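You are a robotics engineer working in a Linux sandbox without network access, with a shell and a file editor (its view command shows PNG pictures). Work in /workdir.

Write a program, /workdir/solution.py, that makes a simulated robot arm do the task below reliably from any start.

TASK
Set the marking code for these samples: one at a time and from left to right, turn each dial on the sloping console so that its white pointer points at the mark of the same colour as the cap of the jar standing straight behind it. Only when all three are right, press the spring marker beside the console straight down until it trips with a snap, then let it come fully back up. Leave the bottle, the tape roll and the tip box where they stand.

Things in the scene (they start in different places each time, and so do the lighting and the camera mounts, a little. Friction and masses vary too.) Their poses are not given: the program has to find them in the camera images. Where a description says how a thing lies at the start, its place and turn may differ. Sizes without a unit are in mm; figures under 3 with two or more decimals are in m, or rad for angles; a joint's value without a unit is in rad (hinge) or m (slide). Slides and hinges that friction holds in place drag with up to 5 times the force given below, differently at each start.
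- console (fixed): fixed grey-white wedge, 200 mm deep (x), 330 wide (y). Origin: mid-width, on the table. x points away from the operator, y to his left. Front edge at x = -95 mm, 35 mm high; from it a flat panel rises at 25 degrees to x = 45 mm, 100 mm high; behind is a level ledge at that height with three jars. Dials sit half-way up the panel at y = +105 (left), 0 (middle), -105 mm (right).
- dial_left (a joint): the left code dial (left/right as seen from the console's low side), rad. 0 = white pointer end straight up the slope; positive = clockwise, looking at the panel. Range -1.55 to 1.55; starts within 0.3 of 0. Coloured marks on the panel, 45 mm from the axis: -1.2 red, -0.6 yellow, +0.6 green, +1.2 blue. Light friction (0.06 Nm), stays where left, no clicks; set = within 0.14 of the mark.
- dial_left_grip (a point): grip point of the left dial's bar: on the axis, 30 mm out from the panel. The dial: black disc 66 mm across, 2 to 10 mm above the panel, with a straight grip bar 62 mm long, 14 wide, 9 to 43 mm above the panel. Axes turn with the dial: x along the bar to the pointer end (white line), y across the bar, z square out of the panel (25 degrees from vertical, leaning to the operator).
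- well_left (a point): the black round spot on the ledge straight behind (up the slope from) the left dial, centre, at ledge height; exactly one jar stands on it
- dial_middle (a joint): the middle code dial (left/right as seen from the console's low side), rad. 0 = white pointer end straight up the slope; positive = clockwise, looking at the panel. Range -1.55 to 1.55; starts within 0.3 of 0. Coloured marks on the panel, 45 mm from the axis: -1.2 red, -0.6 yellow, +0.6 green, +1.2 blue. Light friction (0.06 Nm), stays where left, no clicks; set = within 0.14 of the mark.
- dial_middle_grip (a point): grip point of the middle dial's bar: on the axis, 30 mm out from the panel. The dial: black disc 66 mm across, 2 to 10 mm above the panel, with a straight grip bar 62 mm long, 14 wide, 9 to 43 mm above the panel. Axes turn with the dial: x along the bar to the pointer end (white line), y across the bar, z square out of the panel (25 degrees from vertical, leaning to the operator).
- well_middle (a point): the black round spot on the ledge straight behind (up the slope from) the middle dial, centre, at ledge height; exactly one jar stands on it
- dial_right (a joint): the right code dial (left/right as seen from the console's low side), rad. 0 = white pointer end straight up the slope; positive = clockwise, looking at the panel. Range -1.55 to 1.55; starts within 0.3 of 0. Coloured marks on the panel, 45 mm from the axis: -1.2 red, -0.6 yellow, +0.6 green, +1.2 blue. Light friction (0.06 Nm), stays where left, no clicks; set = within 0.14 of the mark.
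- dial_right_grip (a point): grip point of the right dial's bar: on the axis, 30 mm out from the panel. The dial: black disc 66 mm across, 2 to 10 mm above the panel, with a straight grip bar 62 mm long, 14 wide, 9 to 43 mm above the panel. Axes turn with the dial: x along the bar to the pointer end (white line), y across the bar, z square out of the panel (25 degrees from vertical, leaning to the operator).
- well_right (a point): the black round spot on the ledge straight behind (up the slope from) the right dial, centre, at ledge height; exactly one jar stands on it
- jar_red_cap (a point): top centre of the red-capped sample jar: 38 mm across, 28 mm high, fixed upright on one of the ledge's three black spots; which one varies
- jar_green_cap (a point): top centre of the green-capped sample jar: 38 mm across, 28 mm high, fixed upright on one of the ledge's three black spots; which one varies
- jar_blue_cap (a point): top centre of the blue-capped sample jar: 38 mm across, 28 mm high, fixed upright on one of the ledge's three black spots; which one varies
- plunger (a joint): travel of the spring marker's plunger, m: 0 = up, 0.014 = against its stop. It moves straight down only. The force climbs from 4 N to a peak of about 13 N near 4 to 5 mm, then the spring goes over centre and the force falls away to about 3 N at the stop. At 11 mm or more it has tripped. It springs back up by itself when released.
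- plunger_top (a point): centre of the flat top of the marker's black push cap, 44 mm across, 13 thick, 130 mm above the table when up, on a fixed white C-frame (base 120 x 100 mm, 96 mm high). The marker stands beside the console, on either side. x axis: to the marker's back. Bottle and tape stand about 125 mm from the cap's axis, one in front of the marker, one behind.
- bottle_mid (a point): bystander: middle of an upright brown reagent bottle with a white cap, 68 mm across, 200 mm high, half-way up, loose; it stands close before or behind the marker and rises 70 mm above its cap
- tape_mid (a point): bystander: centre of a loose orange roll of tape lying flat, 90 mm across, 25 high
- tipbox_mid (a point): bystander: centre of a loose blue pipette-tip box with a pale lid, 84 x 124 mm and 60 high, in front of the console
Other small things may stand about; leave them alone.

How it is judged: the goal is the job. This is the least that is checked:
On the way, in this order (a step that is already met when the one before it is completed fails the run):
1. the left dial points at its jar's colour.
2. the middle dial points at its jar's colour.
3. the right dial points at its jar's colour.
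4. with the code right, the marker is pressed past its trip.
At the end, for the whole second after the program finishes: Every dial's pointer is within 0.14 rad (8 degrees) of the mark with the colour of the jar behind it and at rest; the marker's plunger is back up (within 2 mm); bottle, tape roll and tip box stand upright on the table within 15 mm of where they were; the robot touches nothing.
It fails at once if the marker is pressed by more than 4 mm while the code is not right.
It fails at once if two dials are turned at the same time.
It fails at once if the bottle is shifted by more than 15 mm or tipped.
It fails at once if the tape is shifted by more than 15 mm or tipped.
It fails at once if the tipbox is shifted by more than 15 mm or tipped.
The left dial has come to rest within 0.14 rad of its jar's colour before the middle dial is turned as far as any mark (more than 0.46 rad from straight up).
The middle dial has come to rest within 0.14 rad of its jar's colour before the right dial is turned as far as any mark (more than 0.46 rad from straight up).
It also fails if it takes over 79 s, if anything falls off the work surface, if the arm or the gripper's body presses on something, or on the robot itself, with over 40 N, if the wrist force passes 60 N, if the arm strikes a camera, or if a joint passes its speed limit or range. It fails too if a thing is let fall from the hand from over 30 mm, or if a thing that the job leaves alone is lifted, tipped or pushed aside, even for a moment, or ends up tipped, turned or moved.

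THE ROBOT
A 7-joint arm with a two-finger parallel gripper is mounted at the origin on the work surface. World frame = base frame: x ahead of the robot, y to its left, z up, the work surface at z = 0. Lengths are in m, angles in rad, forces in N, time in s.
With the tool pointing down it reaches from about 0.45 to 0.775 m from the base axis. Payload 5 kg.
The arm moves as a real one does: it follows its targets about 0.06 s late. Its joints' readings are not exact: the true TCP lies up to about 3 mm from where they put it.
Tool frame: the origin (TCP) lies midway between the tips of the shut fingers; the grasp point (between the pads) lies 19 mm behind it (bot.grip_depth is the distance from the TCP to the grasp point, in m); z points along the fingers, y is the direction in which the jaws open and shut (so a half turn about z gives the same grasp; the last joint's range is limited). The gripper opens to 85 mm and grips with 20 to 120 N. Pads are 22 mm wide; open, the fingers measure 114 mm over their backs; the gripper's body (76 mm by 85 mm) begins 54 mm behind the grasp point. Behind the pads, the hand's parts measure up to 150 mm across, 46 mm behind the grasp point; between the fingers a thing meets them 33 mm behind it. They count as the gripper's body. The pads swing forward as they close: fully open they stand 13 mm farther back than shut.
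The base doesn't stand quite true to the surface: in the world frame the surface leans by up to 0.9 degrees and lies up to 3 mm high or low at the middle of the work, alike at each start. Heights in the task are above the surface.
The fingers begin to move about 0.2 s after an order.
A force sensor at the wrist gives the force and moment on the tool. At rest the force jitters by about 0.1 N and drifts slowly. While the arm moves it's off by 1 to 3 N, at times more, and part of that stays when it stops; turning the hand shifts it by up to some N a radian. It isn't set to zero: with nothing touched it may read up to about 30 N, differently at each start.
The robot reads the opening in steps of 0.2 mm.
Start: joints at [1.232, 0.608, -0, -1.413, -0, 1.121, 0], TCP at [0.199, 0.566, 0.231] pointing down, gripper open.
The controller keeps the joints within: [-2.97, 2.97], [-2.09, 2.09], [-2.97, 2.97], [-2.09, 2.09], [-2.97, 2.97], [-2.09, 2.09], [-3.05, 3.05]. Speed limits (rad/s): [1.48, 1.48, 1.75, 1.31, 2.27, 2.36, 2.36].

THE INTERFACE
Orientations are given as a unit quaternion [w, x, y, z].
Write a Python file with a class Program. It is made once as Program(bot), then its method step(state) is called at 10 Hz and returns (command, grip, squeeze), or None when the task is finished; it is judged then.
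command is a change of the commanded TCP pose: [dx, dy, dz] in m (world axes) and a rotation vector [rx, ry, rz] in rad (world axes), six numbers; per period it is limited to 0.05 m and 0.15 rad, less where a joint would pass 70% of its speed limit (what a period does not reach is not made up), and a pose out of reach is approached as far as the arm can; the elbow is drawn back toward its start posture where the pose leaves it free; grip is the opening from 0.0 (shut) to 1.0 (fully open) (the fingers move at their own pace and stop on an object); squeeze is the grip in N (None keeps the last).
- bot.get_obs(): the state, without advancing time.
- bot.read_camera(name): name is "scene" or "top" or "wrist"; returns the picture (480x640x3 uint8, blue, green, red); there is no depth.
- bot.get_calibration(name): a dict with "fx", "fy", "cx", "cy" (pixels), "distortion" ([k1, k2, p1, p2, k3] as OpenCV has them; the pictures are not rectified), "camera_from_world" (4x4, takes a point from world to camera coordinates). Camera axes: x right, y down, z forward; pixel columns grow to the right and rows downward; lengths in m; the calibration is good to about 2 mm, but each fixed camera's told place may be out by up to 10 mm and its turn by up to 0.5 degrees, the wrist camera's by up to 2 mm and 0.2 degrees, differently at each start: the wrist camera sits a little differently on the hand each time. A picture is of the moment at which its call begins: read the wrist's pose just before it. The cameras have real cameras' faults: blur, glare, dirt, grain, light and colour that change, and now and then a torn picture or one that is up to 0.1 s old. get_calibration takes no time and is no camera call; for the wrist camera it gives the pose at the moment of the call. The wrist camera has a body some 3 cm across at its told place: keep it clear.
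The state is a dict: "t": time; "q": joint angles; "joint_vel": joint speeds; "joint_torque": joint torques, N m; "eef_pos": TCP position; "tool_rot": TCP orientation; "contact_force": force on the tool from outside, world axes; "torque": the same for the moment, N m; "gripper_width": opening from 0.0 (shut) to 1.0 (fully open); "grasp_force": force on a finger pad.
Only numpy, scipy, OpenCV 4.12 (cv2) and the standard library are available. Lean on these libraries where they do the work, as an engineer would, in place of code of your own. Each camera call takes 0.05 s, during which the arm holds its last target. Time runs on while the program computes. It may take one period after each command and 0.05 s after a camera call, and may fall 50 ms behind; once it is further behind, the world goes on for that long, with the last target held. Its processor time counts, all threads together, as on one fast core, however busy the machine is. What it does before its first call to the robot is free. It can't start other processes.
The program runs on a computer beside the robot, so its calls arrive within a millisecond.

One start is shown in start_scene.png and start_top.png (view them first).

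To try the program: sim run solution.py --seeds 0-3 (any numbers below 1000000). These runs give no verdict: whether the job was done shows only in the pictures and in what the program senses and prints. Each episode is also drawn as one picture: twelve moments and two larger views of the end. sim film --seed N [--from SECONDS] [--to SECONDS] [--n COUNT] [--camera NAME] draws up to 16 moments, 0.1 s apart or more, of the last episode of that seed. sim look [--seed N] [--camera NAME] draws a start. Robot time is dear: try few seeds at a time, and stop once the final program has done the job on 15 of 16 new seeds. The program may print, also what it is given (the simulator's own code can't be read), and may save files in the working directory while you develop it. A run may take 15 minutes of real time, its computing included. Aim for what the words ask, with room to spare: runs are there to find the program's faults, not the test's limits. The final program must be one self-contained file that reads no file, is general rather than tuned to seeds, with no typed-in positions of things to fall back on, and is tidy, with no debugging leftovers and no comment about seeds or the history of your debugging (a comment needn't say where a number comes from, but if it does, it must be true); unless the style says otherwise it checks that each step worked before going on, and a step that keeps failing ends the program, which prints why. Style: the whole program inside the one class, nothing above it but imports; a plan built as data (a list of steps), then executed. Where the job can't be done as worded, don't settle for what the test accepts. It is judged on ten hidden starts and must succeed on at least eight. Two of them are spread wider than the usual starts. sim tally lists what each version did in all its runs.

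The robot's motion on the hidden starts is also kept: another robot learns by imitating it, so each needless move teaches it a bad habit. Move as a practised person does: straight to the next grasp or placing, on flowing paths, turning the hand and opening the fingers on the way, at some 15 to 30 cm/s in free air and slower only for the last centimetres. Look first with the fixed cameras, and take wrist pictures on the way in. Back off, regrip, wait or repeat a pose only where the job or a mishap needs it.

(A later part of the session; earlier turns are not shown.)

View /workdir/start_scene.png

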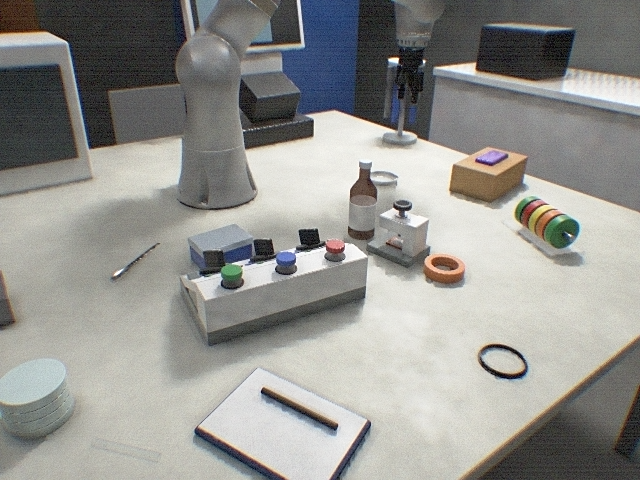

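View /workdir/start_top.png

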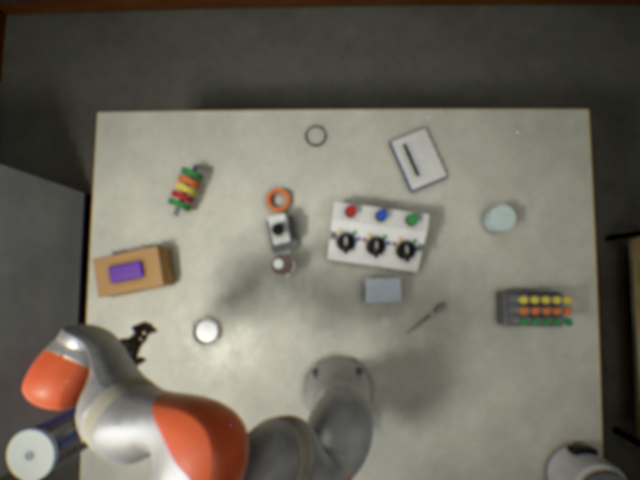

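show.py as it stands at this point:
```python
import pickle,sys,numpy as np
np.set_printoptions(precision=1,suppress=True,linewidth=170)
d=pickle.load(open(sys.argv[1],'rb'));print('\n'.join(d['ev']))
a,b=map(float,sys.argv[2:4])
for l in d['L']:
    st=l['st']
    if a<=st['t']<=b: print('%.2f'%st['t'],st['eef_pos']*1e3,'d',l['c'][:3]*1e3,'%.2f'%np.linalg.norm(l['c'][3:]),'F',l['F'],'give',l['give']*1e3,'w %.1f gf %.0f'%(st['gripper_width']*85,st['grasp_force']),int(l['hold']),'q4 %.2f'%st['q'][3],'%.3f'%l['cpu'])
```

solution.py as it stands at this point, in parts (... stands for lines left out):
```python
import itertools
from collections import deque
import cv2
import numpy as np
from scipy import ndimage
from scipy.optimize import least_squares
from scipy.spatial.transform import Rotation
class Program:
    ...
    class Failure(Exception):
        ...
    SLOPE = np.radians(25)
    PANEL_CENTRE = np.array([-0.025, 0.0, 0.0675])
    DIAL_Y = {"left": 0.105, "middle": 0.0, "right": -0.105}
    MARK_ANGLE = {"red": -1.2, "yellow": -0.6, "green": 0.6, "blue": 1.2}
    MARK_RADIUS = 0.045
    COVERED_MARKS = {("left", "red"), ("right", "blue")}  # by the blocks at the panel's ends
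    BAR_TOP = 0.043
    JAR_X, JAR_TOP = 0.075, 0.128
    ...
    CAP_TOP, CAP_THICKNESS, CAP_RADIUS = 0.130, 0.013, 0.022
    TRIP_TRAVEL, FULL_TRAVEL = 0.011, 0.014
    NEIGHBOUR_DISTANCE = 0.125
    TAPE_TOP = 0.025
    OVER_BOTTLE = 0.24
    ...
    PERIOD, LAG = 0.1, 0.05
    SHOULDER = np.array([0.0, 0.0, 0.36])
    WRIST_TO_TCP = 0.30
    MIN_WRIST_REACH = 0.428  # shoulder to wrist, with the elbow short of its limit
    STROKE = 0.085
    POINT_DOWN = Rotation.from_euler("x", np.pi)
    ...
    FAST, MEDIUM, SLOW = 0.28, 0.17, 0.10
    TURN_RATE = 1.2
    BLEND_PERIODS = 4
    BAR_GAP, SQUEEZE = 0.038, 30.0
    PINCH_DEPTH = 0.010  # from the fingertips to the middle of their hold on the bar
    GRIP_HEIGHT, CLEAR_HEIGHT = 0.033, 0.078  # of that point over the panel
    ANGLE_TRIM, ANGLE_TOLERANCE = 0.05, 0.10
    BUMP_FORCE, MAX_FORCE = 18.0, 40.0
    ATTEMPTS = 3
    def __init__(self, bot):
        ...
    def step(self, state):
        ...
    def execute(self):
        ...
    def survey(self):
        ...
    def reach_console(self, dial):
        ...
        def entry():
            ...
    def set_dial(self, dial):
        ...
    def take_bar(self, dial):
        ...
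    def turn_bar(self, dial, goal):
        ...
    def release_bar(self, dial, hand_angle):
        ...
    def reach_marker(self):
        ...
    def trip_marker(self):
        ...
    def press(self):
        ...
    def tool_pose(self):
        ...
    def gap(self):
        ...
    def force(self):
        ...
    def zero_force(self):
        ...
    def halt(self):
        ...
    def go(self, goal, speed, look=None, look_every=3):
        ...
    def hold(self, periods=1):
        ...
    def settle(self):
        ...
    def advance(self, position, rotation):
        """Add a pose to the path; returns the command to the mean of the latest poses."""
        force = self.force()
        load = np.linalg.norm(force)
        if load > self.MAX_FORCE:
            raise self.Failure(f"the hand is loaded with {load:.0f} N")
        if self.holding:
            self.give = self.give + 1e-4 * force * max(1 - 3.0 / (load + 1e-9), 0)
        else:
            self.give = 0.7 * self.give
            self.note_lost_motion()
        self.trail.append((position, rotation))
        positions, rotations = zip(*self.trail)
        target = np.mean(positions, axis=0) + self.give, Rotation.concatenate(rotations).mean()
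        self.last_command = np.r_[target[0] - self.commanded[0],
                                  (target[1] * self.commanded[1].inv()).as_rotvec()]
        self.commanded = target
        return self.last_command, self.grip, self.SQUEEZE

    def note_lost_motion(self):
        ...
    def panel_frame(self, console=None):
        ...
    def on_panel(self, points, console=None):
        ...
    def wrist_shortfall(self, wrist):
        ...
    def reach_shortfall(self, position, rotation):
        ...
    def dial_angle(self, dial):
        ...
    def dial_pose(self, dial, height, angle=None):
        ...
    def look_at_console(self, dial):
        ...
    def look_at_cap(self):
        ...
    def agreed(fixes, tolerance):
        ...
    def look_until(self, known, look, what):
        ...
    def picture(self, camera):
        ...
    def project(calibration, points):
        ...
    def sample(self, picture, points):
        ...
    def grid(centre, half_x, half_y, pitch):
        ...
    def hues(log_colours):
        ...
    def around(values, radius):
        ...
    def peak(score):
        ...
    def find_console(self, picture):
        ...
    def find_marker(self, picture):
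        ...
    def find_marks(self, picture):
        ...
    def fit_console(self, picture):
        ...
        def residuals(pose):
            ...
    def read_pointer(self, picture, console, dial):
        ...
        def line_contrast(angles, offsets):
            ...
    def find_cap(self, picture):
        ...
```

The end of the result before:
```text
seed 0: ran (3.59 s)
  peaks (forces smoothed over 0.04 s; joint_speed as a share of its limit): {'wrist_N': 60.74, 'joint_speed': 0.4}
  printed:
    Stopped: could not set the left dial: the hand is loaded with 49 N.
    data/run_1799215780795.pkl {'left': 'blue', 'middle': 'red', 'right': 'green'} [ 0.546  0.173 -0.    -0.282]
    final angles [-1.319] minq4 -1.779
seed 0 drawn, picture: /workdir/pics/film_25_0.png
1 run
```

```bash
cd /workdir; python3 show.py data/run_1799215780795.pkl 0 9
```

```text
1.45 look left hold=0 ang=-0.11 fix=[ 546.6  172.1   -0.9 -287. ]
1.80 look left hold=0 ang=-0.12 fix=[ 5.462e+02  1.730e+02 -4.000e-01 -2.823e+02]
2.15 look left hold=0 ang=-0.119 fix=[ 5.459e+02  1.728e+02 -4.000e-01 -2.810e+02]
0.00 [199.4 565.9 231.3] d [ 5.1 -4.7  0.2] 0.03 F [0. 0. 0.] give [0. 0. 0.] w 85.0 gf 0 0 q4 -1.41 0.192
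0.15 [202.  563.4 231.3] d [10.2 -9.4  0.3] 0.06 F [-0.4  0.9  0.1] give [0. 0. 0.] w 85.0 gf 0 0 q4 -1.42 0.000
0.25 [209.9 556.3 231.6] d [ 15.3 -14.1   0.5] 0.08 F [ 0.1  0.8 -0.3] give [0. 0. 0.] w 85.0 gf 0 0 q4 -1.45 0.001
0.35 [222.9 544.4 232. ] d [ 20.4 -18.7   0.6] 0.11 F [-0.2  2.6  1.1] give [0. 0. 0.] w 72.8 gf 0 0 q4 -1.48 0.000
0.45 [241.1 527.9 232.5] d [ 20.4 -18.7   0.6] 0.11 F [0.3 0.7 0.9] give [0. 0. 0.] w 58.8 gf 0 0 q4 -1.53 0.000
0.55 [261.6 509.  233.2] d [ 20.4 -18.7   0.6] 0.11 F [ 0.1  0.8 -1.6] give [0. 0. 0.] w 43.8 gf 0 0 q4 -1.58 0.002
0.65 [282.1 490.2 233.8] d [ 20.4 -18.7   0.6] 0.11 F [-0.1  1.6  0.3] give [0. 0. 0.] w 38.0 gf 0 0 q4 -1.62 0.000
0.75 [302.5 471.5 234.4] d [ 20.4 -18.7   0.6] 0.11 F [-1.5 -0.9  0.9] give [0. 0. 0.] w 38.0 gf 0 0 q4 -1.66 0.003
0.85 [322.9 452.7 235. ] d [ 20.4 -18.7   0.6] 0.11 F [ 0.9 -1.3  0.3] give [0. 0. 0.] w 38.0 gf 0 0 q4 -1.69 0.000
0.95 [343.3 434.  235.7] d [ 20.4 -18.7   0.6] 0.11 F [-0.2 -1.1 -0.8] give [0. 0. 0.] w 38.0 gf 0 0 q4 -1.72 0.002
1.05 [363.7 415.3 236.3] d [ 20.4 -18.7   0.6] 0.11 F [0.6 0.  0.3] give [0. 0. 0.] w 38.0 gf 0 0 q4 -1.74 0.000
1.15 [384.2 396.5 236.9] d [ 20.4 -18.7   0.6] 0.11 F [ 1.3 -0.3  0. ] give [0. 0. 0.] w 38.0 gf 0 0 q4 -1.76 0.000
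1.25 [404.6 377.8 237.5] d [ 20.4 -18.7   0.6] 0.11 F [ 0.2 -0.4  0.4] give [0. 0. 0.] w 38.0 gf 0 0 q4 -1.77 0.000
1.35 [425.  359.1 238.1] d [ 20.4 -18.7   0.6] 0.11 F [-0.   0.5 -1.6] give [0. 0. 0.] w 38.0 gf 0 0 q4 -1.78 0.000
1.45 [445.4 340.3 238.7] d [ 16.7 -14.6  -3.5] 0.08 F [ 0.4 -1.9 -0.1] give [0. 0. 0.] w 38.0 gf 0 0 q4 -1.78 0.066
1.60 [463.7 324.  237.2] d [ 13.  -10.5  -7.7] 0.05 F [-0.2  1.3  0.7] give [0. 0. 0.] w 38.0 gf 0 0 q4 -1.77 0.003
1.70 [478.5 311.4 231.5] d [  9.3  -6.3 -11.8] 0.02 F [ 0.5 -1.   0.4] give [0. 0. 0.] w 38.0 gf 0 0 q4 -1.77 0.003
1.80 [489.6 303.2 221.6] d [  5.6  -2.2 -15.9] 0.02 F [ 0.2 -0.7  0.3] give [0. 0. 0.] w 38.0 gf 0 0 q4 -1.77 0.048
1.95 [497.  299.2 207.6] d [  5.6  -2.2 -15.9] 0.02 F [ 1.5 -0.3  1. ] give [0. 0. 0.] w 38.0 gf 0 0 q4 -1.77 0.002
2.05 [502.4 296.9 191.6] d [  5.6  -2.1 -15.9] 0.02 F [ 1.7 -0.8  0.5] give [0. 0. 0.] w 38.0 gf 0 0 q4 -1.78 0.003
2.15 [508.  294.7 175.6] d [  5.4  -2.1 -15.9] 0.02 F [-0.  -0.1 -0. ] give [0. 0. 0.] w 38.0 gf 0 0 q4 -1.78 0.049
2.30 [513.6 292.8 159.8] d [  4.9  -1.8 -13.9] 0.02 F [0. 0. 0.] give [0. 0. 0.] w 38.0 gf 0 0 q4 -1.78 0.003
2.40 [518.6 290.7 144.9] d [  4.5  -1.5 -12. ] 0.01 F [ 0.3 -1.4 -2.5] give [0. 0. 0.] w 38.0 gf 0 0 q4 -1.78 0.001
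2.50 [523.3 289.  132. ] d [  4.   -1.3 -10. ] 0.01 F [ 0.1 -1.5 -2.3] give [0. 0. 0.] w 38.0 gf 0 0 q4 -1.77 0.000
2.60 [527.5 287.6 121. ] d [ 3.7 -1.1 -8.2] 0.00 F [ 0.1 -1.9 -2.1] give [0. 0. 0.] w 38.0 gf 0 0 q4 -1.77 0.002
2.70 [531.3 286.4 112. ] d [ 3.7 -1.1 -8.2] 0.00 F [ 0.2 -1.  -2.5] give [0. 0. 0.] w 38.0 gf 0 0 q4 -1.76 0.001
2.80 [535.  285.4 103.9] d [ 2.7 -0.8 -6.1] 0.00 F [ 0.9 -1.4 -2.4] give [0. 0. 0.] w 38.0 gf 0 0 q4 -1.76 0.000
2.90 [538.1 284.5  96.8] d [ 1.8 -0.5 -4.1] 0.00 F [ 0.8 -1.7 -1.6] give [0. 0. 0.] w 38.0 gf 0 0 q4 -1.75 0.000
3.00 [540.3 283.8  91.7] d [ 0.9 -0.3 -2. ] 0.00 F [ 0.2 -2.  -1.8] give [0. 0. 0.] w 38.0 gf 0 0 q4 -1.75 0.000
3.10 [541.7 283.4  88.8] d [0. 0. 0.] 0.00 F [ 1.  -0.9 -1.8] give [0. 0. 0.] w 38.0 gf 0 0 q4 -1.75 0.000
3.20 [542.1 283.3  87.8] d [0. 0. 0.] 0.00 F [0. 0. 0.] give [0. 0. 0.] w 38.0 gf 0 1 q4 -1.74 0.000
3.30 [542.1 283.3  87.9] d [0. 0. 0.] 0.00 F [0.1 0.2 0. ] give [0. 0. 0.] w 24.8 gf 0 1 q4 -1.74 0.000
3.40 [541.9 282.2  88. ] d [-1.2 -0.7  2. ] 0.00 F [-13.6  -8.   22.3] give [-1.2 -0.7  2. ] w 13.3 gf 35 1 q4 -1.74 0.000
3.50 [541.4 282.1  88.6] d [-1.2 -0.7  2. ] 0.00 F [ 24.8  -4.  -42.1] give [-1.2 -0.7  2. ] w 13.1 gf 29 1 q4 -1.75 0.001
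```

```bash
cd /workdir; sed -i 's/self.give + 1e-4 \* force/self.give + 1.2e-5 * force/; s/0.038, 30.0/0.038, 20.0/' solution.py; cat solution.py hooks.txt > dev.py; sim run dev.py --seeds 0; python3 show.py $(ls data/run*|tail -1) 3 30
```

```text
seed 0: ran (21.15 s)
  peaks (forces smoothed over 0.04 s; joint_speed as a share of its limit): {'wrist_N': 25.66, 'joint_speed': 0.57}
  printed:
    Done: the code is set and the marker has tripped.
    data/run_1799215868364.pkl {'left': 'blue', 'middle': 'red', 'right': 'green'} [ 0.544  0.173 -0.    -0.28 ]
    final angles [-0.009, 0.016, 0.011] minq4 -2.042
seed 0 drawn, picture: /workdir/pics/film_26_0.png
1 run
1.45 look left hold=0 ang=-0.11 fix=[ 546.6  172.1   -0.9 -286.8]
1.80 look left hold=0 ang=-0.12 fix=[ 5.462e+02  1.730e+02 -5.000e-01 -2.821e+02]
2.15 look left hold=0 ang=-0.118 fix=[ 5.459e+02  1.728e+02 -4.000e-01 -2.805e+02]
5.00 look left hold=1 ang=1.19 fix=[ 5.471e+02  1.713e+02  1.000e-01 -2.858e+02]
5.65 look left hold=0 ang=1.191 fix=[ 5.470e+02  1.713e+02  3.000e-01 -2.854e+02]
6.70 look middle hold=0 ang=0.004 fix=[ 5.452e+02  1.726e+02 -4.000e-01 -2.796e+02]
9.35 look middle hold=1 ang=-1.214 fix=[ 5.431e+02  1.724e+02 -1.000e-01 -2.828e+02]
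10.00 look middle hold=0 ang=-1.184 fix=[ 5.438e+02  1.722e+02 -3.000e-01 -2.689e+02]
11.15 look right hold=0 ang=None fix=None
13.30 look right hold=1 ang=0.62 fix=[ 5.443e+02  1.729e+02  5.000e-01 -2.764e+02]
13.95 look right hold=0 ang=0.611 fix=[ 5.454e+02  1.727e+02  4.000e-01 -2.860e+02]
15.10 cap [ 577.6 -128.2  129.9] prior [ 573.6 -121.7  129.9]
15.25 cap [ 577.1 -128.1  129.9] prior [ 577.6 -128.2  129.9]
15.40 cap [ 576.7 -128.2  129.9] prior [ 577.3 -128.2  129.9]
3.00 [540.3 283.8  91.7] d [ 0.9 -0.3 -2. ] 0.00 F [ 0.2 -2.  -1.7] give [0. 0. 0.] w 38.0 gf 0 0 q4 -1.75 0.000
3.10 [541.7 283.4  88.7] d [0. 0. 0.] 0.00 F [ 1.  -0.9 -1.8] give [0. 0. 0.] w 38.0 gf 0 0 q4 -1.75 0.000
3.20 [542.1 283.2  87.8] d [0. 0. 0.] 0.00 F [0. 0. 0.] give [0. 0. 0.] w 38.0 gf 0 1 q4 -1.74 0.000
3.30 [542.1 283.3  87.9] d [0. 0. 0.] 0.00 F [ 0.1  0.2 -0. ] give [0. 0. 0.] w 24.8 gf 0 1 q4 -1.74 0.000
3.40 [541.9 282.2  87.9] d [-0.1 -0.1  0.2] 0.00 F [-12.1  -7.7  19.9] give [-0.1 -0.1  0.2] w 13.4 gf 24 1 q4 -1.74 0.000
3.50 [541.8 282.2  88. ] d [-0.1 -0.1  0.1] 0.03 F [-5.8 -9.   9.4] give [-0.2 -0.2  0.3] w 13.4 gf 23 1 q4 -1.75 0.000
3.60 [541.8 282.3  88.1] d [-0.  -0.1  0. ] 0.06 F [-3.3 -7.5  3.7] give [-0.2 -0.2  0.3] w 13.4 gf 22 1 q4 -1.75 0.001
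3.70 [541.8 282.3  88.1] d [-0.  -0.1  0. ] 0.09 F [-1.5 -7.3  2.5] give [-0.2 -0.3  0.3] w 13.4 gf 21 1 q4 -1.75 0.000
3.80 [541.8 282.2  88.1] d [-0.  -0.1  0. ] 0.12 F [-0.1 -7.6  2.1] give [-0.2 -0.3  0.4] w 13.4 gf 21 1 q4 -1.75 0.000
3.90 [541.8 282.2  88.1] d [ 0.  -0.1  0. ] 0.12 F [ 0.8 -7.8  0.4] give [-0.2 -0.4  0.4] w 13.4 gf 21 1 q4 -1.75 0.000
4.00 [541.9 282.1  88.2] d [ 0. -0.  0.] 0.12 F [ 0.5 -7.   0.9] give [-0.2 -0.4  0.4] w 13.4 gf 21 1 q4 -1.75 0.000
4.10 [541.9 282.1  88.2] d [ 0.  -0.1  0. ] 0.12 F [ 2.1 -8.6  0.8] give [-0.2 -0.5  0.4] w 13.4 gf 21 1 q4 -1.75 0.000
4.20 [542.  282.1  88.2] d [ 0.  -0.1  0. ] 0.12 F [ 2.7 -8.7  1.4] give [-0.2 -0.6  0.4] w 13.4 gf 21 1 q4 -1.75 0.000
4.30 [542.  282.   88.3] d [ 0.  -0.1  0. ] 0.12 F [ 2.7 -8.7  0.8] give [-0.1 -0.7  0.4] w 13.4 gf 21 1 q4 -1.75 0.001
4.40 [542.1 281.9  88.3] d [ 0.  -0.1  0. ] 0.12 F [ 1.5 -8.4  1. ] give [-0.1 -0.7  0.4] w 13.4 gf 21 1 q4 -1.75 0.000
4.50 [542.1 281.8  88.3] d [ 0.  -0.1  0. ] 0.12 F [ 1.8 -8.9  1.4] give [-0.1 -0.8  0.4] w 13.4 gf 21 1 q4 -1.75 0.000
4.60 [542.2 281.8  88.3] d [ 0.  -0.1  0. ] 0.09 F [ 2.3 -8.6  1.6] give [-0.1 -0.9  0.4] w 13.4 gf 21 1 q4 -1.75 0.001
4.70 [542.2 281.7  88.3] d [ 0.  -0.1  0. ] 0.06 F [ 1.4 -9.5  2.2] give [-0.1 -0.9  0.4] w 13.4 gf 21 1 q4 -1.75 0.000
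4.80 [542.2 281.7  88.4] d [ 0.  -0.1  0. ] 0.03 F [ 1.4 -8.9  0.9] give [-0.1 -1.   0.5] w 13.4 gf 21 1 q4 -1.75 0.000
4.90 [542.3 281.6  88.4] d [ 0.  -0.1  0. ] 0.00 F [ 1.6 -8.2  1.4] give [-0.1 -1.1  0.5] w 13.4 gf 21 1 q4 -1.75 0.000
5.00 [542.2 281.7  88.4] d [ 0.  -0.1 -0. ] 0.00 F [ 1.8 -7.2 -0.3] give [-0.1 -1.1  0.5] w 13.4 gf 21 1 q4 -1.75 0.055
5.15 [542.2 281.6  88.4] d [ 0. -0. -0.] 0.00 F [ 1.4 -6.6 -0.6] give [-0.  -1.2  0.5] w 13.4 gf 21 1 q4 -1.75 0.000
5.25 [542.2 281.6  88.4] d [ 0. -0. -0.] 0.00 F [ 1.1 -6.4 -0.5] give [-0.  -1.2  0.5] w 13.4 gf 21 1 q4 -1.75 0.000
5.35 [542.1 282.1  88.3] d [-1.5  0.8  3.3] 0.00 F [-0.9 -0.1  0.1] give [-0.  -0.8  0.3] w 26.7 gf 0 0 q4 -1.75 0.000
5.45 [541.3 282.4  90. ] d [-3.   1.1  6.7] 0.00 F [-0.8 -0.9 -0.1] give [-0.  -0.6  0.2] w 37.8 gf 0 0 q4 -1.75 0.003
5.55 [538.9 283.4  95.1] d [-4.5  1.4 10.1] 0.00 F [-0.6 -0.3  0.5] give [-0.  -0.4  0.2] w 38.0 gf 0 0 q4 -1.75 0.000
5.65 [535.2 284.7 103.7] d [-5.2 -1.2 10.2] 0.03 F [-1.2 -0.6  0.2] give [-0.  -0.3  0.1] w 38.0 gf 0 0 q4 -1.76 0.062
5.80 [530.2 284.8 113.8] d [-4.4 -4.1  6.8] 0.06 F [-0.2 -0.6 -0.6] give [-0.  -0.2  0.1] w 38.0 gf 0 0 q4 -1.77 0.003
5.90 [525.6 282.1 122.3] d [-3.7 -7.1  3.4] 0.09 F [-0.8 -1.7  1. ] give [-0.  -0.1  0.1] w 38.0 gf 0 0 q4 -1.78 0.003
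6.00 [521.6 276.4 127.3] d [ -2.9 -10.1  -0. ] 0.12 F [0.4 0.4 0.7] give [-0.  -0.1  0. ] w 38.0 gf 0 0 q4 -1.80 0.000
6.10 [518.3 267.6 128.8] d [ -2.9 -10.1  -0. ] 0.12 F [-0.2  0.4  0.8] give [-0.  -0.1  0. ] w 38.0 gf 0 0 q4 -1.83 0.003
6.20 [515.4 257.4 128.7] d [ -2.9 -10.1  -0. ] 0.12 F [-0.4 -0.7  0.6] give [-0. -0.  0.] w 38.0 gf 0 0 q4 -1.85 0.000
6.30 [512.5 247.3 128.7] d [ -2.9 -10.1  -0. ] 0.12 F [-1.4 -1.4  0.3] give [-0. -0.  0.] w 38.0 gf 0 0 q4 -1.88 0.001
6.40 [509.5 237.2 128.7] d [ -2.9 -10.1  -0. ] 0.12 F [-0.6 -0.3 -0.5] give [-0. -0.  0.] w 38.0 gf 0 0 q4 -1.90 0.000
6.50 [506.6 227.1 128.7] d [ -2.9 -10.1  -0. ] 0.12 F [-1.6 -0.6 -0.3] give [-0. -0.  0.] w 38.0 gf 0 0 q4 -1.93 0.000
6.60 [503.7 217.  128.7] d [ -2.9 -10.1   0. ] 0.12 F [-0.6 -0.9 -0.1] give [-0. -0.  0.] w 38.0 gf 0 0 q4 -1.95 0.001
6.70 [500.8 206.9 128.7] d [-1.3 -7.8 -2. ] 0.09 F [0. 0. 0.] give [-0. -0.  0.] w 38.0 gf 0 0 q4 -1.97 0.047
6.85 [498.8 198.2 127.7] d [ 0.3 -5.6 -4.1] 0.06 F [-0.7  0.7  0.3] give [-0. -0.  0.] w 38.0 gf 0 0 q4 -1.99 0.000
6.95 [498.3 191.5 124.5] d [ 1.9 -3.3 -6.1] 0.03 F [-2.2 -0.   0. ] give [-0. -0.  0.] w 38.0 gf 0 0 q4 -2.01 0.000
7.05 [499.6 187.2 119.4] d [ 3.6 -1.  -8.2] 0.00 F [-1.9 -0.4  0.1] give [-0. -0.  0.] w 38.0 gf 0 0 q4 -2.01 0.000
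7.15 [502.4 185.1 112.1] d [ 3.6 -1.  -8.2] 0.00 F [-1.6  0.6  0.5] give [-0. -0.  0.] w 38.0 gf 0 0 q4 -2.01 0.001
7.25 [505.9 184.2 104. ] d [ 2.7 -0.7 -6.1] 0.00 F [-1.9  0.4 -1.5] give [-0. -0.  0.] w 38.0 gf 0 0 q4 -2.00 0.001
7.35 [509.  183.3  96.8] d [ 1.8 -0.5 -4.1] 0.00 F [-1.2  0.2 -0.3] give [-0. -0.  0.] w 38.0 gf 0 0 q4 -2.00 0.002
7.45 [511.2 182.6  91.8] d [ 0.9 -0.2 -2. ] 0.00 F [-1.7  0.4 -0.9] give [-0. -0.  0.] w 38.0 gf 0 0 q4 -1.99 0.001
7.55 [512.4 182.3  88.8] d [ 0.  0. -0.] 0.00 F [-1.3  0.7 -0.6] give [-0. -0.  0.] w 38.0 gf 0 0 q4 -1.99 0.000
7.65 [512.8 182.2  87.9] d [0. 0. 0.] 0.00 F [0. 0. 0.] give [-0. -0.  0.] w 38.0 gf 0 1 q4 -1.99 0.000
7.75 [512.9 182.2  87.9] d [0. 0. 0.] 0.00 F [-0.   0.2 -0.2] give [-0. -0.  0.] w 24.8 gf 0 1 q4 -1.99 0.001
7.85 [512.6 181.5  87.9] d [-0.1 -0.   0.2] 0.00 F [-10.1  -4.4  16.5] give [-0.1 -0.   0.2] w 13.4 gf 24 1 q4 -1.99 0.000
7.95 [512.6 181.5  88. ] d [-0. -0.  0.] 0.03 F [-4.4 -5.7  5.9] give [-0.1 -0.1  0.2] w 13.4 gf 22 1 q4 -1.99 0.000
8.05 [512.5 181.5  88. ] d [-0. -0.  0.] 0.06 F [-2.3 -4.6  0.9] give [-0.2 -0.1  0.2] w 13.4 gf 21 1 q4 -1.99 0.001
8.15 [512.5 181.5  88. ] d [-0. -0.  0.] 0.09 F [-2.7 -4.8  0.2] give [-0.2 -0.1  0.2] w 13.4 gf 21 1 q4 -1.99 0.001
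8.25 [512.5 181.6  88. ] d [-0. -0.  0.] 0.12 F [-2.4 -4.2  0.1] give [-0.2 -0.2  0.2] w 13.4 gf 21 1 q4 -1.99 0.000
8.35 [512.4 181.7  88. ] d [-0. -0. -0.] 0.12 F [-3.6 -3.3 -0.3] give [-0.2 -0.2  0.2] w 13.4 gf 21 1 q4 -1.99 0.000
8.45 [512.4 181.8  88. ] d [-0. -0. -0.] 0.12 F [-4.2 -1.  -0.9] give [-0.2 -0.2  0.2] w 13.4 gf 21 1 q4 -1.99 0.000
8.55 [512.3 181.8  88. ] d [-0.  0. -0.] 0.12 F [-4.3  0.  -2. ] give [-0.2 -0.2  0.2] w 13.4 gf 21 1 q4 -1.99 0.000
8.65 [512.3 181.9  87.9] d [-0. -0. -0.] 0.12 F [-5.4 -0.2 -2.9] give [-0.3 -0.2  0.2] w 13.4 gf 21 1 q4 -1.99 0.000
8.75 [512.2 182.   87.9] d [-0.  0. -0.] 0.12 F [-5.   2.4 -2.1] give [-0.3 -0.2  0.2] w 13.4 gf 21 1 q4 -1.99 0.000
8.85 [512.2 182.1  87.9] d [-0.1  0.  -0. ] 0.12 F [-7.3  3.4 -3.2] give [-0.3 -0.1  0.2] w 13.4 gf 21 1 q4 -1.99 0.000
8.95 [512.1 182.2  87.8] d [-0.1  0.  -0. ] 0.09 F [-8.8  2.4 -3. ] give [-0.4 -0.1  0.1] w 13.4 gf 21 1 q4 -1.99 0.000
9.05 [512.  182.2  87.8] d [-0.1  0.  -0. ] 0.06 F [-8.2  3.4 -3. ] give [-0.5 -0.1  0.1] w 13.4 gf 21 1 q4 -1.99 0.000
9.15 [512.  182.3  87.8] d [-0.1  0.  -0. ] 0.03 F [-7.1  4.3 -3.3] give [-0.5 -0.1  0.1] w 13.4 gf 21 1 q4 -1.99 0.000
9.25 [511.9 182.3  87.7] d [-0.1  0.  -0. ] 0.00 F [-6.8  3.8 -3.6] give [-0.6 -0.   0.1] w 13.4 gf 21 1 q4 -1.99 0.000
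9.35 [511.9 182.3  87.8] d [-0.  0. -0.] 0.00 F [-5.9  4.  -3.3] give [-0.6  0.   0. ] w 13.4 gf 21 1 q4 -1.99 0.058
9.50 [511.9 182.4  87.7] d [-0.  0. -0.] 0.00 F [-5.2  3.6 -3.6] give [-0.7  0.   0. ] w 13.4 gf 21 1 q4 -1.99 0.000
9.60 [511.9 182.4  87.7] d [-0.  0. -0.] 0.00 F [-4.3  3.1 -3.5] give [-0.7  0.  -0. ] w 13.4 gf 21 1 q4 -1.99 0.001
9.70 [512.2 182.3  87.9] d [-1.3  0.4  3.4] 0.00 F [-0.7  0.5  0.1] give [-0.5  0.  -0. ] w 26.7 gf 0 0 q4 -1.99 0.003
9.80 [511.4 182.4  89.7] d [-2.9  0.8  6.8] 0.00 F [-0.5  0.6 -0.3] give [-0.3  0.  -0. ] w 37.8 gf 0 0 q4 -1.99 0.002
9.90 [509.2 183.   94.9] d [-4.5  1.3 10.3] 0.00 F [-1.2  1.  -0.5] give [-0.2  0.  -0. ] w 38.0 gf 0 0 q4 -2.00 0.003
10.00 [505.4 184.2 103.7] d [-5.3 -1.  10.3] 0.03 F [-0.7  1.4 -1.2] give [-0.2  0.  -0. ] w 38.0 gf 0 0 q4 -2.00 0.059
10.15 [500.5 184.2 114. ] d [-4.5 -3.8  6.8] 0.06 F [-0.2  1.7 -1.5] give [-0.1  0.  -0. ] w 38.0 gf 0 0 q4 -2.01 0.000
10.25 [495.7 181.8 122.5] d [-3.7 -6.5  3.4] 0.08 F [-1.8  1.2  0. ] give [-0.1  0.  -0. ] w 38.0 gf 0 0 q4 -2.02 0.000
10.35 [491.7 176.5 127.5] d [-2.9 -9.3 -0. ] 0.11 F [-0.7 -0.1 -0.7] give [-0.1  0.  -0. ] w 38.0 gf 0 0 q4 -2.02 0.001
10.45 [488.4 168.6 129. ] d [-2.9 -9.3 -0. ] 0.11 F [-0.9  1.9 -0.7] give [-0.  0. -0.] w 38.0 gf 0 0 q4 -2.03 0.002
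10.55 [485.5 159.2 128.9] d [-2.9 -9.3 -0. ] 0.11 F [0.1 0.5 0.4] give [-0.  0. -0.] w 38.0 gf 0 0 q4 -2.03 0.000
10.65 [482.6 149.9 128.8] d [-2.9 -9.3 -0. ] 0.11 F [ 0.2 -0.1  0.6] give [-0.  0. -0.] w 38.0 gf 0 0 q4 -2.03 0.002
10.75 [479.7 140.7 128.8] d [-2.9 -9.3 -0. ] 0.11 F [-0.7 -0.6  0.7] give [-0.  0. -0.] w 38.0 gf 0 0 q4 -2.04 0.000
10.85 [476.8 131.4 128.7] d [-2.9 -9.3 -0. ] 0.11 F [-0.9 -0.4 -0.9] give [-0.  0. -0.] w 38.0 gf 0 0 q4 -2.04 0.000
10.95 [473.9 122.1 128.7] d [-2.9 -9.3 -0. ] 0.11 F [ 0.9 -0.4 -0.4] give [-0.  0. -0.] w 38.0 gf 0 0 q4 -2.04 0.000
11.05 [470.9 112.9 128.6] d [-2.9 -9.3 -0. ] 0.11 F [1.1 0.5 0. ] give [-0.  0. -0.] w 38.0 gf 0 0 q4 -2.04 0.000
11.15 [468.  103.6 128.6] d [-1.3 -7.2 -2.1] 0.08 F [0. 0. 0.] give [-0.  0. -0.] w 38.0 gf 0 0 q4 -2.04 0.045
11.30 [466.   95.6 127.5] d [ 0.4 -5.2 -4.1] 0.06 F [ 0.  -0.3  1.3] give [-0.  0. -0.] w 38.0 gf 0 0 q4 -2.04 0.002
11.40 [465.7  89.4 124.3] d [ 2.  -3.1 -6.1] 0.03 F [ 0.8 -0.9  0.5] give [-0.  0. -0.] w 38.0 gf 0 0 q4 -2.04 0.002
11.50 [466.9  85.3 119.1] d [ 3.7 -1.1 -8.2] 0.00 F [ 0.5 -0.6 -0.4] give [-0.  0. -0.] w 38.0 gf 0 0 q4 -2.04 0.002
11.60 [469.9  83.3 111.9] d [ 3.7 -1.1 -8.2] 0.00 F [ 0.1 -0.6  1.3] give [-0.  0. -0.] w 38.0 gf 0 0 q4 -2.03 0.000
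11.70 [473.5  82.3 103.7] d [ 2.7 -0.8 -6.1] 0.00 F [ 0.6 -0.9  1. ] give [-0.  0. -0.] w 38.0 gf 0 0 q4 -2.02 0.000
11.80 [476.6  81.4  96.6] d [ 1.8 -0.5 -4.1] 0.00 F [ 0.9 -0.3  0.8] give [-0.  0. -0.] w 38.0 gf 0 0 q4 -2.02 0.000
11.90 [478.8  80.7  91.6] d [ 0.9 -0.3 -2. ] 0.00 F [ 1.4 -0.8  0.5] give [-0.  0. -0.] w 38.0 gf 0 0 q4 -2.01 0.000
12.00 [480.1  80.3  88.6] d [ 0. -0.  0.] 0.00 F [ 0.9 -0.8  0.3] give [-0.  0. -0.] w 38.0 gf 0 0 q4 -2.01 0.000
12.10 [480.6  80.2  87.6] d [0. 0. 0.] 0.00 F [0. 0. 0.] give [-0.  0. -0.] w 38.0 gf 0 1 q4 -2.01 0.000
12.20 [480.6  80.2  87.7] d [0. 0. 0.] 0.00 F [0.1 0.2 0.4] give [-0.  0. -0.] w 24.8 gf 0 1 q4 -2.01 0.000
12.30 [480.5  80.   87.8] d [-0.  -0.   0.1] 0.00 F [-2.9 -2.1  7.5] give [-0.  -0.   0.1] w 18.5 gf 17 1 q4 -2.01 0.000
12.40 [480.5  80.   87.8] d [-0. -0.  0.] 0.03 F [-2.3 -2.2  6.3] give [-0.  -0.   0.1] w 18.5 gf 17 1 q4 -2.01 0.002
12.50 [480.6  80.   87.9] d [-0. -0.  0.] 0.06 F [-0.6 -1.9  6.5] give [-0.  -0.   0.1] w 18.2 gf 17 1 q4 -2.01 0.000
12.60 [480.6  80.   87.9] d [-0. -0.  0.] 0.09 F [-1.1 -1.2  5. ] give [-0.  -0.1  0.2] w 17.3 gf 17 1 q4 -2.01 0.001
12.70 [480.6  80.1  87.9] d [ 0. -0.  0.] 0.12 F [ 0.2 -1.8  3.4] give [-0.  -0.1  0.2] w 16.0 gf 18 1 q4 -2.01 0.000
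12.80 [480.6  80.2  87.9] d [0. 0. 0.] 0.12 F [-0.4 -0.3  2.9] give [-0.  -0.1  0.2] w 15.7 gf 22 1 q4 -2.01 0.000
12.90 [480.6  80.2  87.9] d [-0. -0.  0.] 0.09 F [-1.5 -0.3  3.5] give [-0.1 -0.1  0.2] w 15.7 gf 28 1 q4 -2.01 0.002
13.00 [480.6  80.3  87.9] d [-0. -0.  0.] 0.06 F [-0.8 -2.2  4. ] give [-0.1 -0.1  0.2] w 15.7 gf 32 1 q4 -2.01 0.000
13.10 [480.6  80.3  88. ] d [-0.  0.  0.] 0.03 F [-2.2  0.5  4.9] give [-0.1 -0.1  0.2] w 15.7 gf 35 1 q4 -2.01 0.000
13.20 [480.6  80.3  88. ] d [-0. -0.  0.] 0.00 F [-2.  -0.8  4.8] give [-0.1 -0.1  0.3] w 15.7 gf 36 1 q4 -2.01 0.000
13.30 [480.6  80.3  88. ] d [-0. -0.  0.] 0.00 F [-1.3 -2.1  2.5] give [-0.1 -0.1  0.3] w 15.7 gf 36 1 q4 -2.01 0.050
13.45 [480.6  80.3  88. ] d [-0. -0.  0.] 0.00 F [-1.9 -1.   2.4] give [-0.1 -0.1  0.3] w 15.7 gf 36 1 q4 -2.01 0.000
13.55 [480.6  80.3  88. ] d [-0. -0.  0.] 0.00 F [-2.  -1.   2.2] give [-0.1 -0.1  0.3] w 15.7 gf 36 1 q4 -2.01 0.001
13.65 [480.5  80.2  88. ] d [-1.5  0.5  3.3] 0.00 F [-0.6 -0.5  0.4] give [-0.1 -0.1  0.2] w 29.0 gf 0 0 q4 -2.01 0.001
13.75 [479.6  80.4  89.7] d [-3.1  0.9  6.7] 0.00 F [-0.1 -0.3  0.1] give [-0.  -0.   0.1] w 38.0 gf 0 0 q4 -2.01 0.000
13.85 [477.2  81.1  94.9] d [-4.7  1.3 10.2] 0.00 F [-0.6 -0.1  0.7] give [-0.  -0.   0.1] w 38.0 gf 0 0 q4 -2.02 0.002
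13.95 [473.3  82.2 103.5] d [-3.1 -1.7 15.7] 0.01 F [-1.4 -0.3  0.6] give [-0.  -0.   0.1] w 38.0 gf 0 0 q4 -2.02 0.058
14.10 [469.3  82.  116.5] d [ 0.2 -5.2 17.9] 0.02 F [-0.5  0.4  0.5] give [-0. -0.  0.] w 38.0 gf 0 0 q4 -2.03 0.000
14.20 [468.1  78.5 133.5] d [ 3.4 -8.7 20.1] 0.02 F [-0.5  0.5  0. ] give [-0. -0.  0.] w 38.0 gf 0 0 q4 -2.03 0.000
14.30 [470.   71.4 152.6] d [  6.6 -12.2  22.3] 0.03 F [-0.3  0.8  0.2] give [-0. -0.  0.] w 38.0 gf 0 0 q4 -2.01 0.000
14.40 [475.2  60.7 173.8] d [  6.6 -12.2  22.3] 0.03 F [ 0.6 -1.1 -0.3] give [-0. -0.  0.] w 38.0 gf 0 0 q4 -1.99 0.002
14.50 [482.   48.3 196.2] d [  8.2 -15.3  16.7] 0.03 F [0.3 1.1 0.9] give [-0. -0.  0.] w 38.0 gf 0 0 q4 -1.95 0.000
14.60 [489.6  34.4 215.7] d [  9.9 -18.3  11.1] 0.04 F [-0.1  0.7  0.5] give [-0. -0.  0.] w 38.0 gf 0 0 q4 -1.91 0.001
14.70 [498.7  17.6 229.5] d [ 11.5 -21.3   5.6] 0.04 F [-0.1  0.5 -0.2] give [-0. -0.  0.] w 38.0 gf 0 0 q4 -1.86 0.000
14.80 [509.4  -2.3 237.6] d [ 13.1 -24.3  -0. ] 0.04 F [-0.3  0.4  1.4] give [-0. -0.  0.] w 24.8 gf 0 0 q4 -1.81 0.000
14.90 [521.9 -25.1 240.3] d [ 13.1 -24.3  -0. ] 0.04 F [-1.  -0.  -0.2] give [-0. -0.  0.] w 9.9 gf 0 0 q4 -1.75 0.000
15.00 [534.9 -49.6 240.1] d [ 13.1 -24.3  -0. ] 0.04 F [-0.5 -0.2 -0.5] give [-0. -0.  0.] w 0.0 gf 0 0 q4 -1.69 0.000
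15.10 [548.1 -73.9 240.1] d [ 10.2 -18.8  -4.2] 0.03 F [0. 0. 0.] give [-0. -0.  0.] w 0.0 gf 0 0 q4 -1.61 0.016
15.25 [559.6 -95.2 237.9] d [  7.2 -13.2  -8.4] 0.02 F [ 0.1  0.7 -0.8] give [-0. -0.  0.] w 0.0 gf 0 0 q4 -1.55 0.024
15.40 [ 568.1 -111.1  231.5] d [  4.2  -7.7 -12.5] 0.01 F [ 0.  -0.7  0.3] give [-0. -0.  0.] w 0.0 gf 0 0 q4 -1.50 0.024
15.55 [ 573.8 -121.5  220.9] d [  0.9  -1.6 -16.4] 0.00 F [-0.1 -2.  -0.5] give [-0. -0.  0.] w 0.0 gf 0 0 q4 -1.48 0.000
15.65 [ 576.1 -126.1  206.2] d [  0.5  -1.1 -16. ] 0.00 F [ 1.4 -3.3 -1.3] give [-0. -0.  0.] w 0.0 gf 0 0 q4 -1.47 0.000
15.75 [ 576.6 -127.2  189.9] d [  0.2  -0.5 -15.7] 0.00 F [ 1.3 -2.1 -1.1] give [-0. -0.  0.] w 0.0 gf 0 0 q4 -1.48 0.000
15.85 [ 577. -128.  174.] d [  0.    0.  -11.8] 0.00 F [0. 0. 0.] give [-0. -0.  0.] w 0.0 gf 0 0 q4 -1.49 0.000
15.95 [ 577.  -128.2  160.4] d [ 0.   0.  -8.2] 0.00 F [-0.   0.2 -0.3] give [-0. -0.  0.] w 0.0 gf 0 0 q4 -1.50 0.000
16.05 [ 577.  -128.2  150.6] d [ 0.   0.  -4.6] 0.00 F [-0.2 -0.7 -0.1] give [-0. -0.  0.] w 0.0 gf 0 0 q4 -1.51 0.000
16.15 [ 577.  -128.2  144.3] d [ 0.  0. -1.] 0.00 F [ 0.  -0.2 -0.7] give [-0. -0.  0.] w 0.0 gf 0 0 q4 -1.51 0.000
16.25 [ 576.9 -128.2  141.7] d [ 0.  0. -1.] 0.00 F [-0.  -0.4  0.1] give [-0. -0.  0.] w 0.0 gf 0 0 q4 -1.51 0.000
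16.35 [ 577.  -128.2  140.8] d [ 0.  0. -1.] 0.00 F [-0.5 -0.3  0.4] give [-0. -0.  0.] w 0.0 gf 0 0 q4 -1.51 0.000
16.45 [ 577.1 -128.2  139.8] d [ 0.  0. -1.] 0.00 F [-0.4 -0.3  0.1] give [-0. -0.  0.] w 0.0 gf 0 0 q4 -1.51 0.000
16.55 [ 577.1 -128.2  138.8] d [ 0.  0. -1.] 0.00 F [-0.1  0.2 -0. ] give [-0. -0.  0.] w 0.0 gf 0 0 q4 -1.51 0.000
16.65 [ 577.1 -128.2  137.8] d [ 0.  0. -1.] 0.00 F [-0.2  0.1  0. ] give [-0. -0.  0.] w 0.0 gf 0 0 q4 -1.51 0.000
16.75 [ 577.  -128.2  136.8] d [ 0.  0. -1.] 0.00 F [-0.4  0.2 -0. ] give [-0. -0.  0.] w 0.0 gf 0 0 q4 -1.51 0.000
16.85 [ 577.1 -128.2  135.8] d [ 0.  0. -1.] 0.00 F [-0.1 -0.   0.1] give [-0. -0.  0.] w 0.0 gf 0 0 q4 -1.52 0.000
16.95 [ 577.1 -128.2  134.8] d [ 0.  0. -1.] 0.00 F [ 0.  -0.6 -0.2] give [-0. -0.  0.] w 0.0 gf 0 0 q4 -1.52 0.000
17.05 [ 577.  -128.2  133.8] d [ 0.  0. -1.] 0.00 F [ 0.1 -0.5  0.4] give [-0. -0.  0.] w 0.0 gf 0 0 q4 -1.52 0.000
17.15 [ 577.1 -128.2  132.8] d [ 0.  0. -1.] 0.00 F [-0.4 -0.2  0.3] give [-0. -0.  0.] w 0.0 gf 0 0 q4 -1.52 0.000
17.25 [ 577.1 -128.2  131.8] d [ 0.  0. -1.] 0.00 F [-0.5 -0.2  0.1] give [-0. -0.  0.] w 0.0 gf 0 0 q4 -1.52 0.001
17.35 [ 577.  -128.2  130.8] d [ 0.  0. -1.] 0.00 F [-0.1 -0.4 -0.2] give [-0. -0.  0.] w 0.0 gf 0 0 q4 -1.52 0.002
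17.45 [ 577.1 -128.2  129.9] d [ 0.  0. -1.] 0.00 F [-2.2 -0.2  6. ] give [-0. -0.  0.] w 0.0 gf 3 0 q4 -1.52 0.000
17.55 [ 577.1 -128.2  129. ] d [ 0.  0. -1.] 0.00 F [-3.3  0.2  8.7] give [-0. -0.  0.] w 0.0 gf 5 0 q4 -1.52 0.001
17.65 [ 577.  -128.2  128.1] d [ 0.  0. -1.] 0.00 F [-4.4  0.3 10.6] give [-0. -0.  0.] w 0.0 gf 6 0 q4 -1.52 0.000
17.75 [ 577.  -128.2  127.1] d [ 0.  0. -1.] 0.00 F [-5.2  0.7 12.2] give [-0. -0.  0.] w 0.0 gf 6 0 q4 -1.52 0.001
17.85 [ 577.  -128.2  126.2] d [ 0.  0. -1.] 0.00 F [-5.3  1.2 12.4] give [-0. -0.  0.] w 0.0 gf 6 0 q4 -1.52 0.000
17.95 [ 577.  -128.2  125.2] d [ 0.  0. -1.] 0.00 F [-5.2  1.2 12.6] give [-0. -0.  0.] w 0.0 gf 6 0 q4 -1.52 0.000
18.05 [ 577.  -128.2  124.1] d [ 0.  0. -1.] 0.00 F [-4.8  0.7 12. ] give [-0. -0.  0.] w 0.0 gf 6 0 q4 -1.52 0.000
18.15 [ 577.  -128.2  123.1] d [ 0.  0. -1.] 0.00 F [-4.6  0.6 10.6] give [-0. -0.  0.] w 0.0 gf 5 0 q4 -1.52 0.000
18.25 [ 577.  -128.2  122.1] d [ 0.  0. -1.] 0.00 F [-4.8  0.1  9.1] give [-0. -0.  0.] w 0.0 gf 5 0 q4 -1.52 0.001
18.35 [ 577.  -128.2  121. ] d [ 0.  0. -1.] 0.00 F [-3.7 -0.2  7.8] give [-0. -0.  0.] w 0.0 gf 4 0 q4 -1.52 0.000
18.45 [ 577.  -128.2  120. ] d [ 0.  0. -1.] 0.00 F [-3.6 -0.2  6.6] give [-0. -0.  0.] w 0.0 gf 3 0 q4 -1.52 0.000
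18.55 [ 577.  -128.2  119. ] d [ 0.  0. -1.] 0.00 F [-2.9 -0.   5.5] give [-0. -0.  0.] w 0.0 gf 3 0 q4 -1.52 0.000
18.65 [ 577.  -128.2  117.9] d [ 0.  0. -1.] 0.00 F [-2.4  0.1  3.7] give [-0. -0.  0.] w 0.0 gf 2 0 q4 -1.52 0.000
18.75 [ 577.  -128.2  116.9] d [ 0.  0. -1.] 0.00 F [-2.1 -0.2  3.2] give [-0. -0.  0.] w 0.0 gf 2 0 q4 -1.52 0.001
18.85 [ 577.1 -128.2  116.2] d [0.  0.  1.9] 0.00 F [-7.5  1.5 25.8] give [-0. -0.  0.] w 0.0 gf 13 0 q4 -1.52 0.000
18.95 [ 577.  -128.2  116.7] d [0.  0.  3.7] 0.00 F [-2.   0.   1.8] give [-0. -0.  0.] w 0.0 gf 1 0 q4 -1.52 0.000
19.05 [ 576.9 -128.2  119.3] d [0.  0.  5.6] 0.00 F [-2.4 -0.3  4.5] give [-0. -0.  0.] w 0.0 gf 2 0 q4 -1.52 0.002
19.15 [ 576.9 -128.2  124.2] d [0.  0.  9.1] 0.00 F [-4.4  0.5 10.6] give [-0. -0.  0.] w 0.0 gf 5 0 q4 -1.52 0.000
19.25 [ 577.1 -128.1  131.7] d [ 0.   0.  10.7] 0.00 F [-0.9  0.  -0.3] give [-0. -0.  0.] w 0.0 gf 0 0 q4 -1.52 0.000
19.35 [ 577.  -128.2  141.5] d [ 0.   0.  12.4] 0.00 F [-0.3 -0.7 -1.6] give [-0. -0.  0.] w 0.0 gf 0 0 q4 -1.51 0.000
19.45 [ 577.  -128.2  153.2] d [ 0.   0.  10.5] 0.00 F [-0.6  0.5 -0. ] give [-0. -0.  0.] w 0.0 gf 0 0 q4 -1.51 0.002
19.55 [ 577.1 -128.2  164.6] d [0. 0. 7.] 0.00 F [ 0.  -0.1 -0.5] give [-0. -0.  0.] w 0.0 gf 0 0 q4 -1.50 0.000
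19.65 [ 577.2 -128.2  173.3] d [0.  0.  3.5] 0.00 F [-0.2  0.5  0.5] give [-0. -0.  0.] w 0.0 gf 0 0 q4 -1.49 0.000
19.75 [ 577.1 -128.2  178.4] d [ 0.  0. -0.] 0.00 F [-0.5 -0.3  0.2] give [-0. -0.  0.] w 0.0 gf 0 0 q4 -1.49 0.000
19.85 [ 577.1 -128.2  180. ] d [ 0.  0. -0.] 0.00 F [-0.3 -0.3 -0.1] give [-0. -0.  0.] w 0.0 gf 0 0 q4 -1.49 0.000
```

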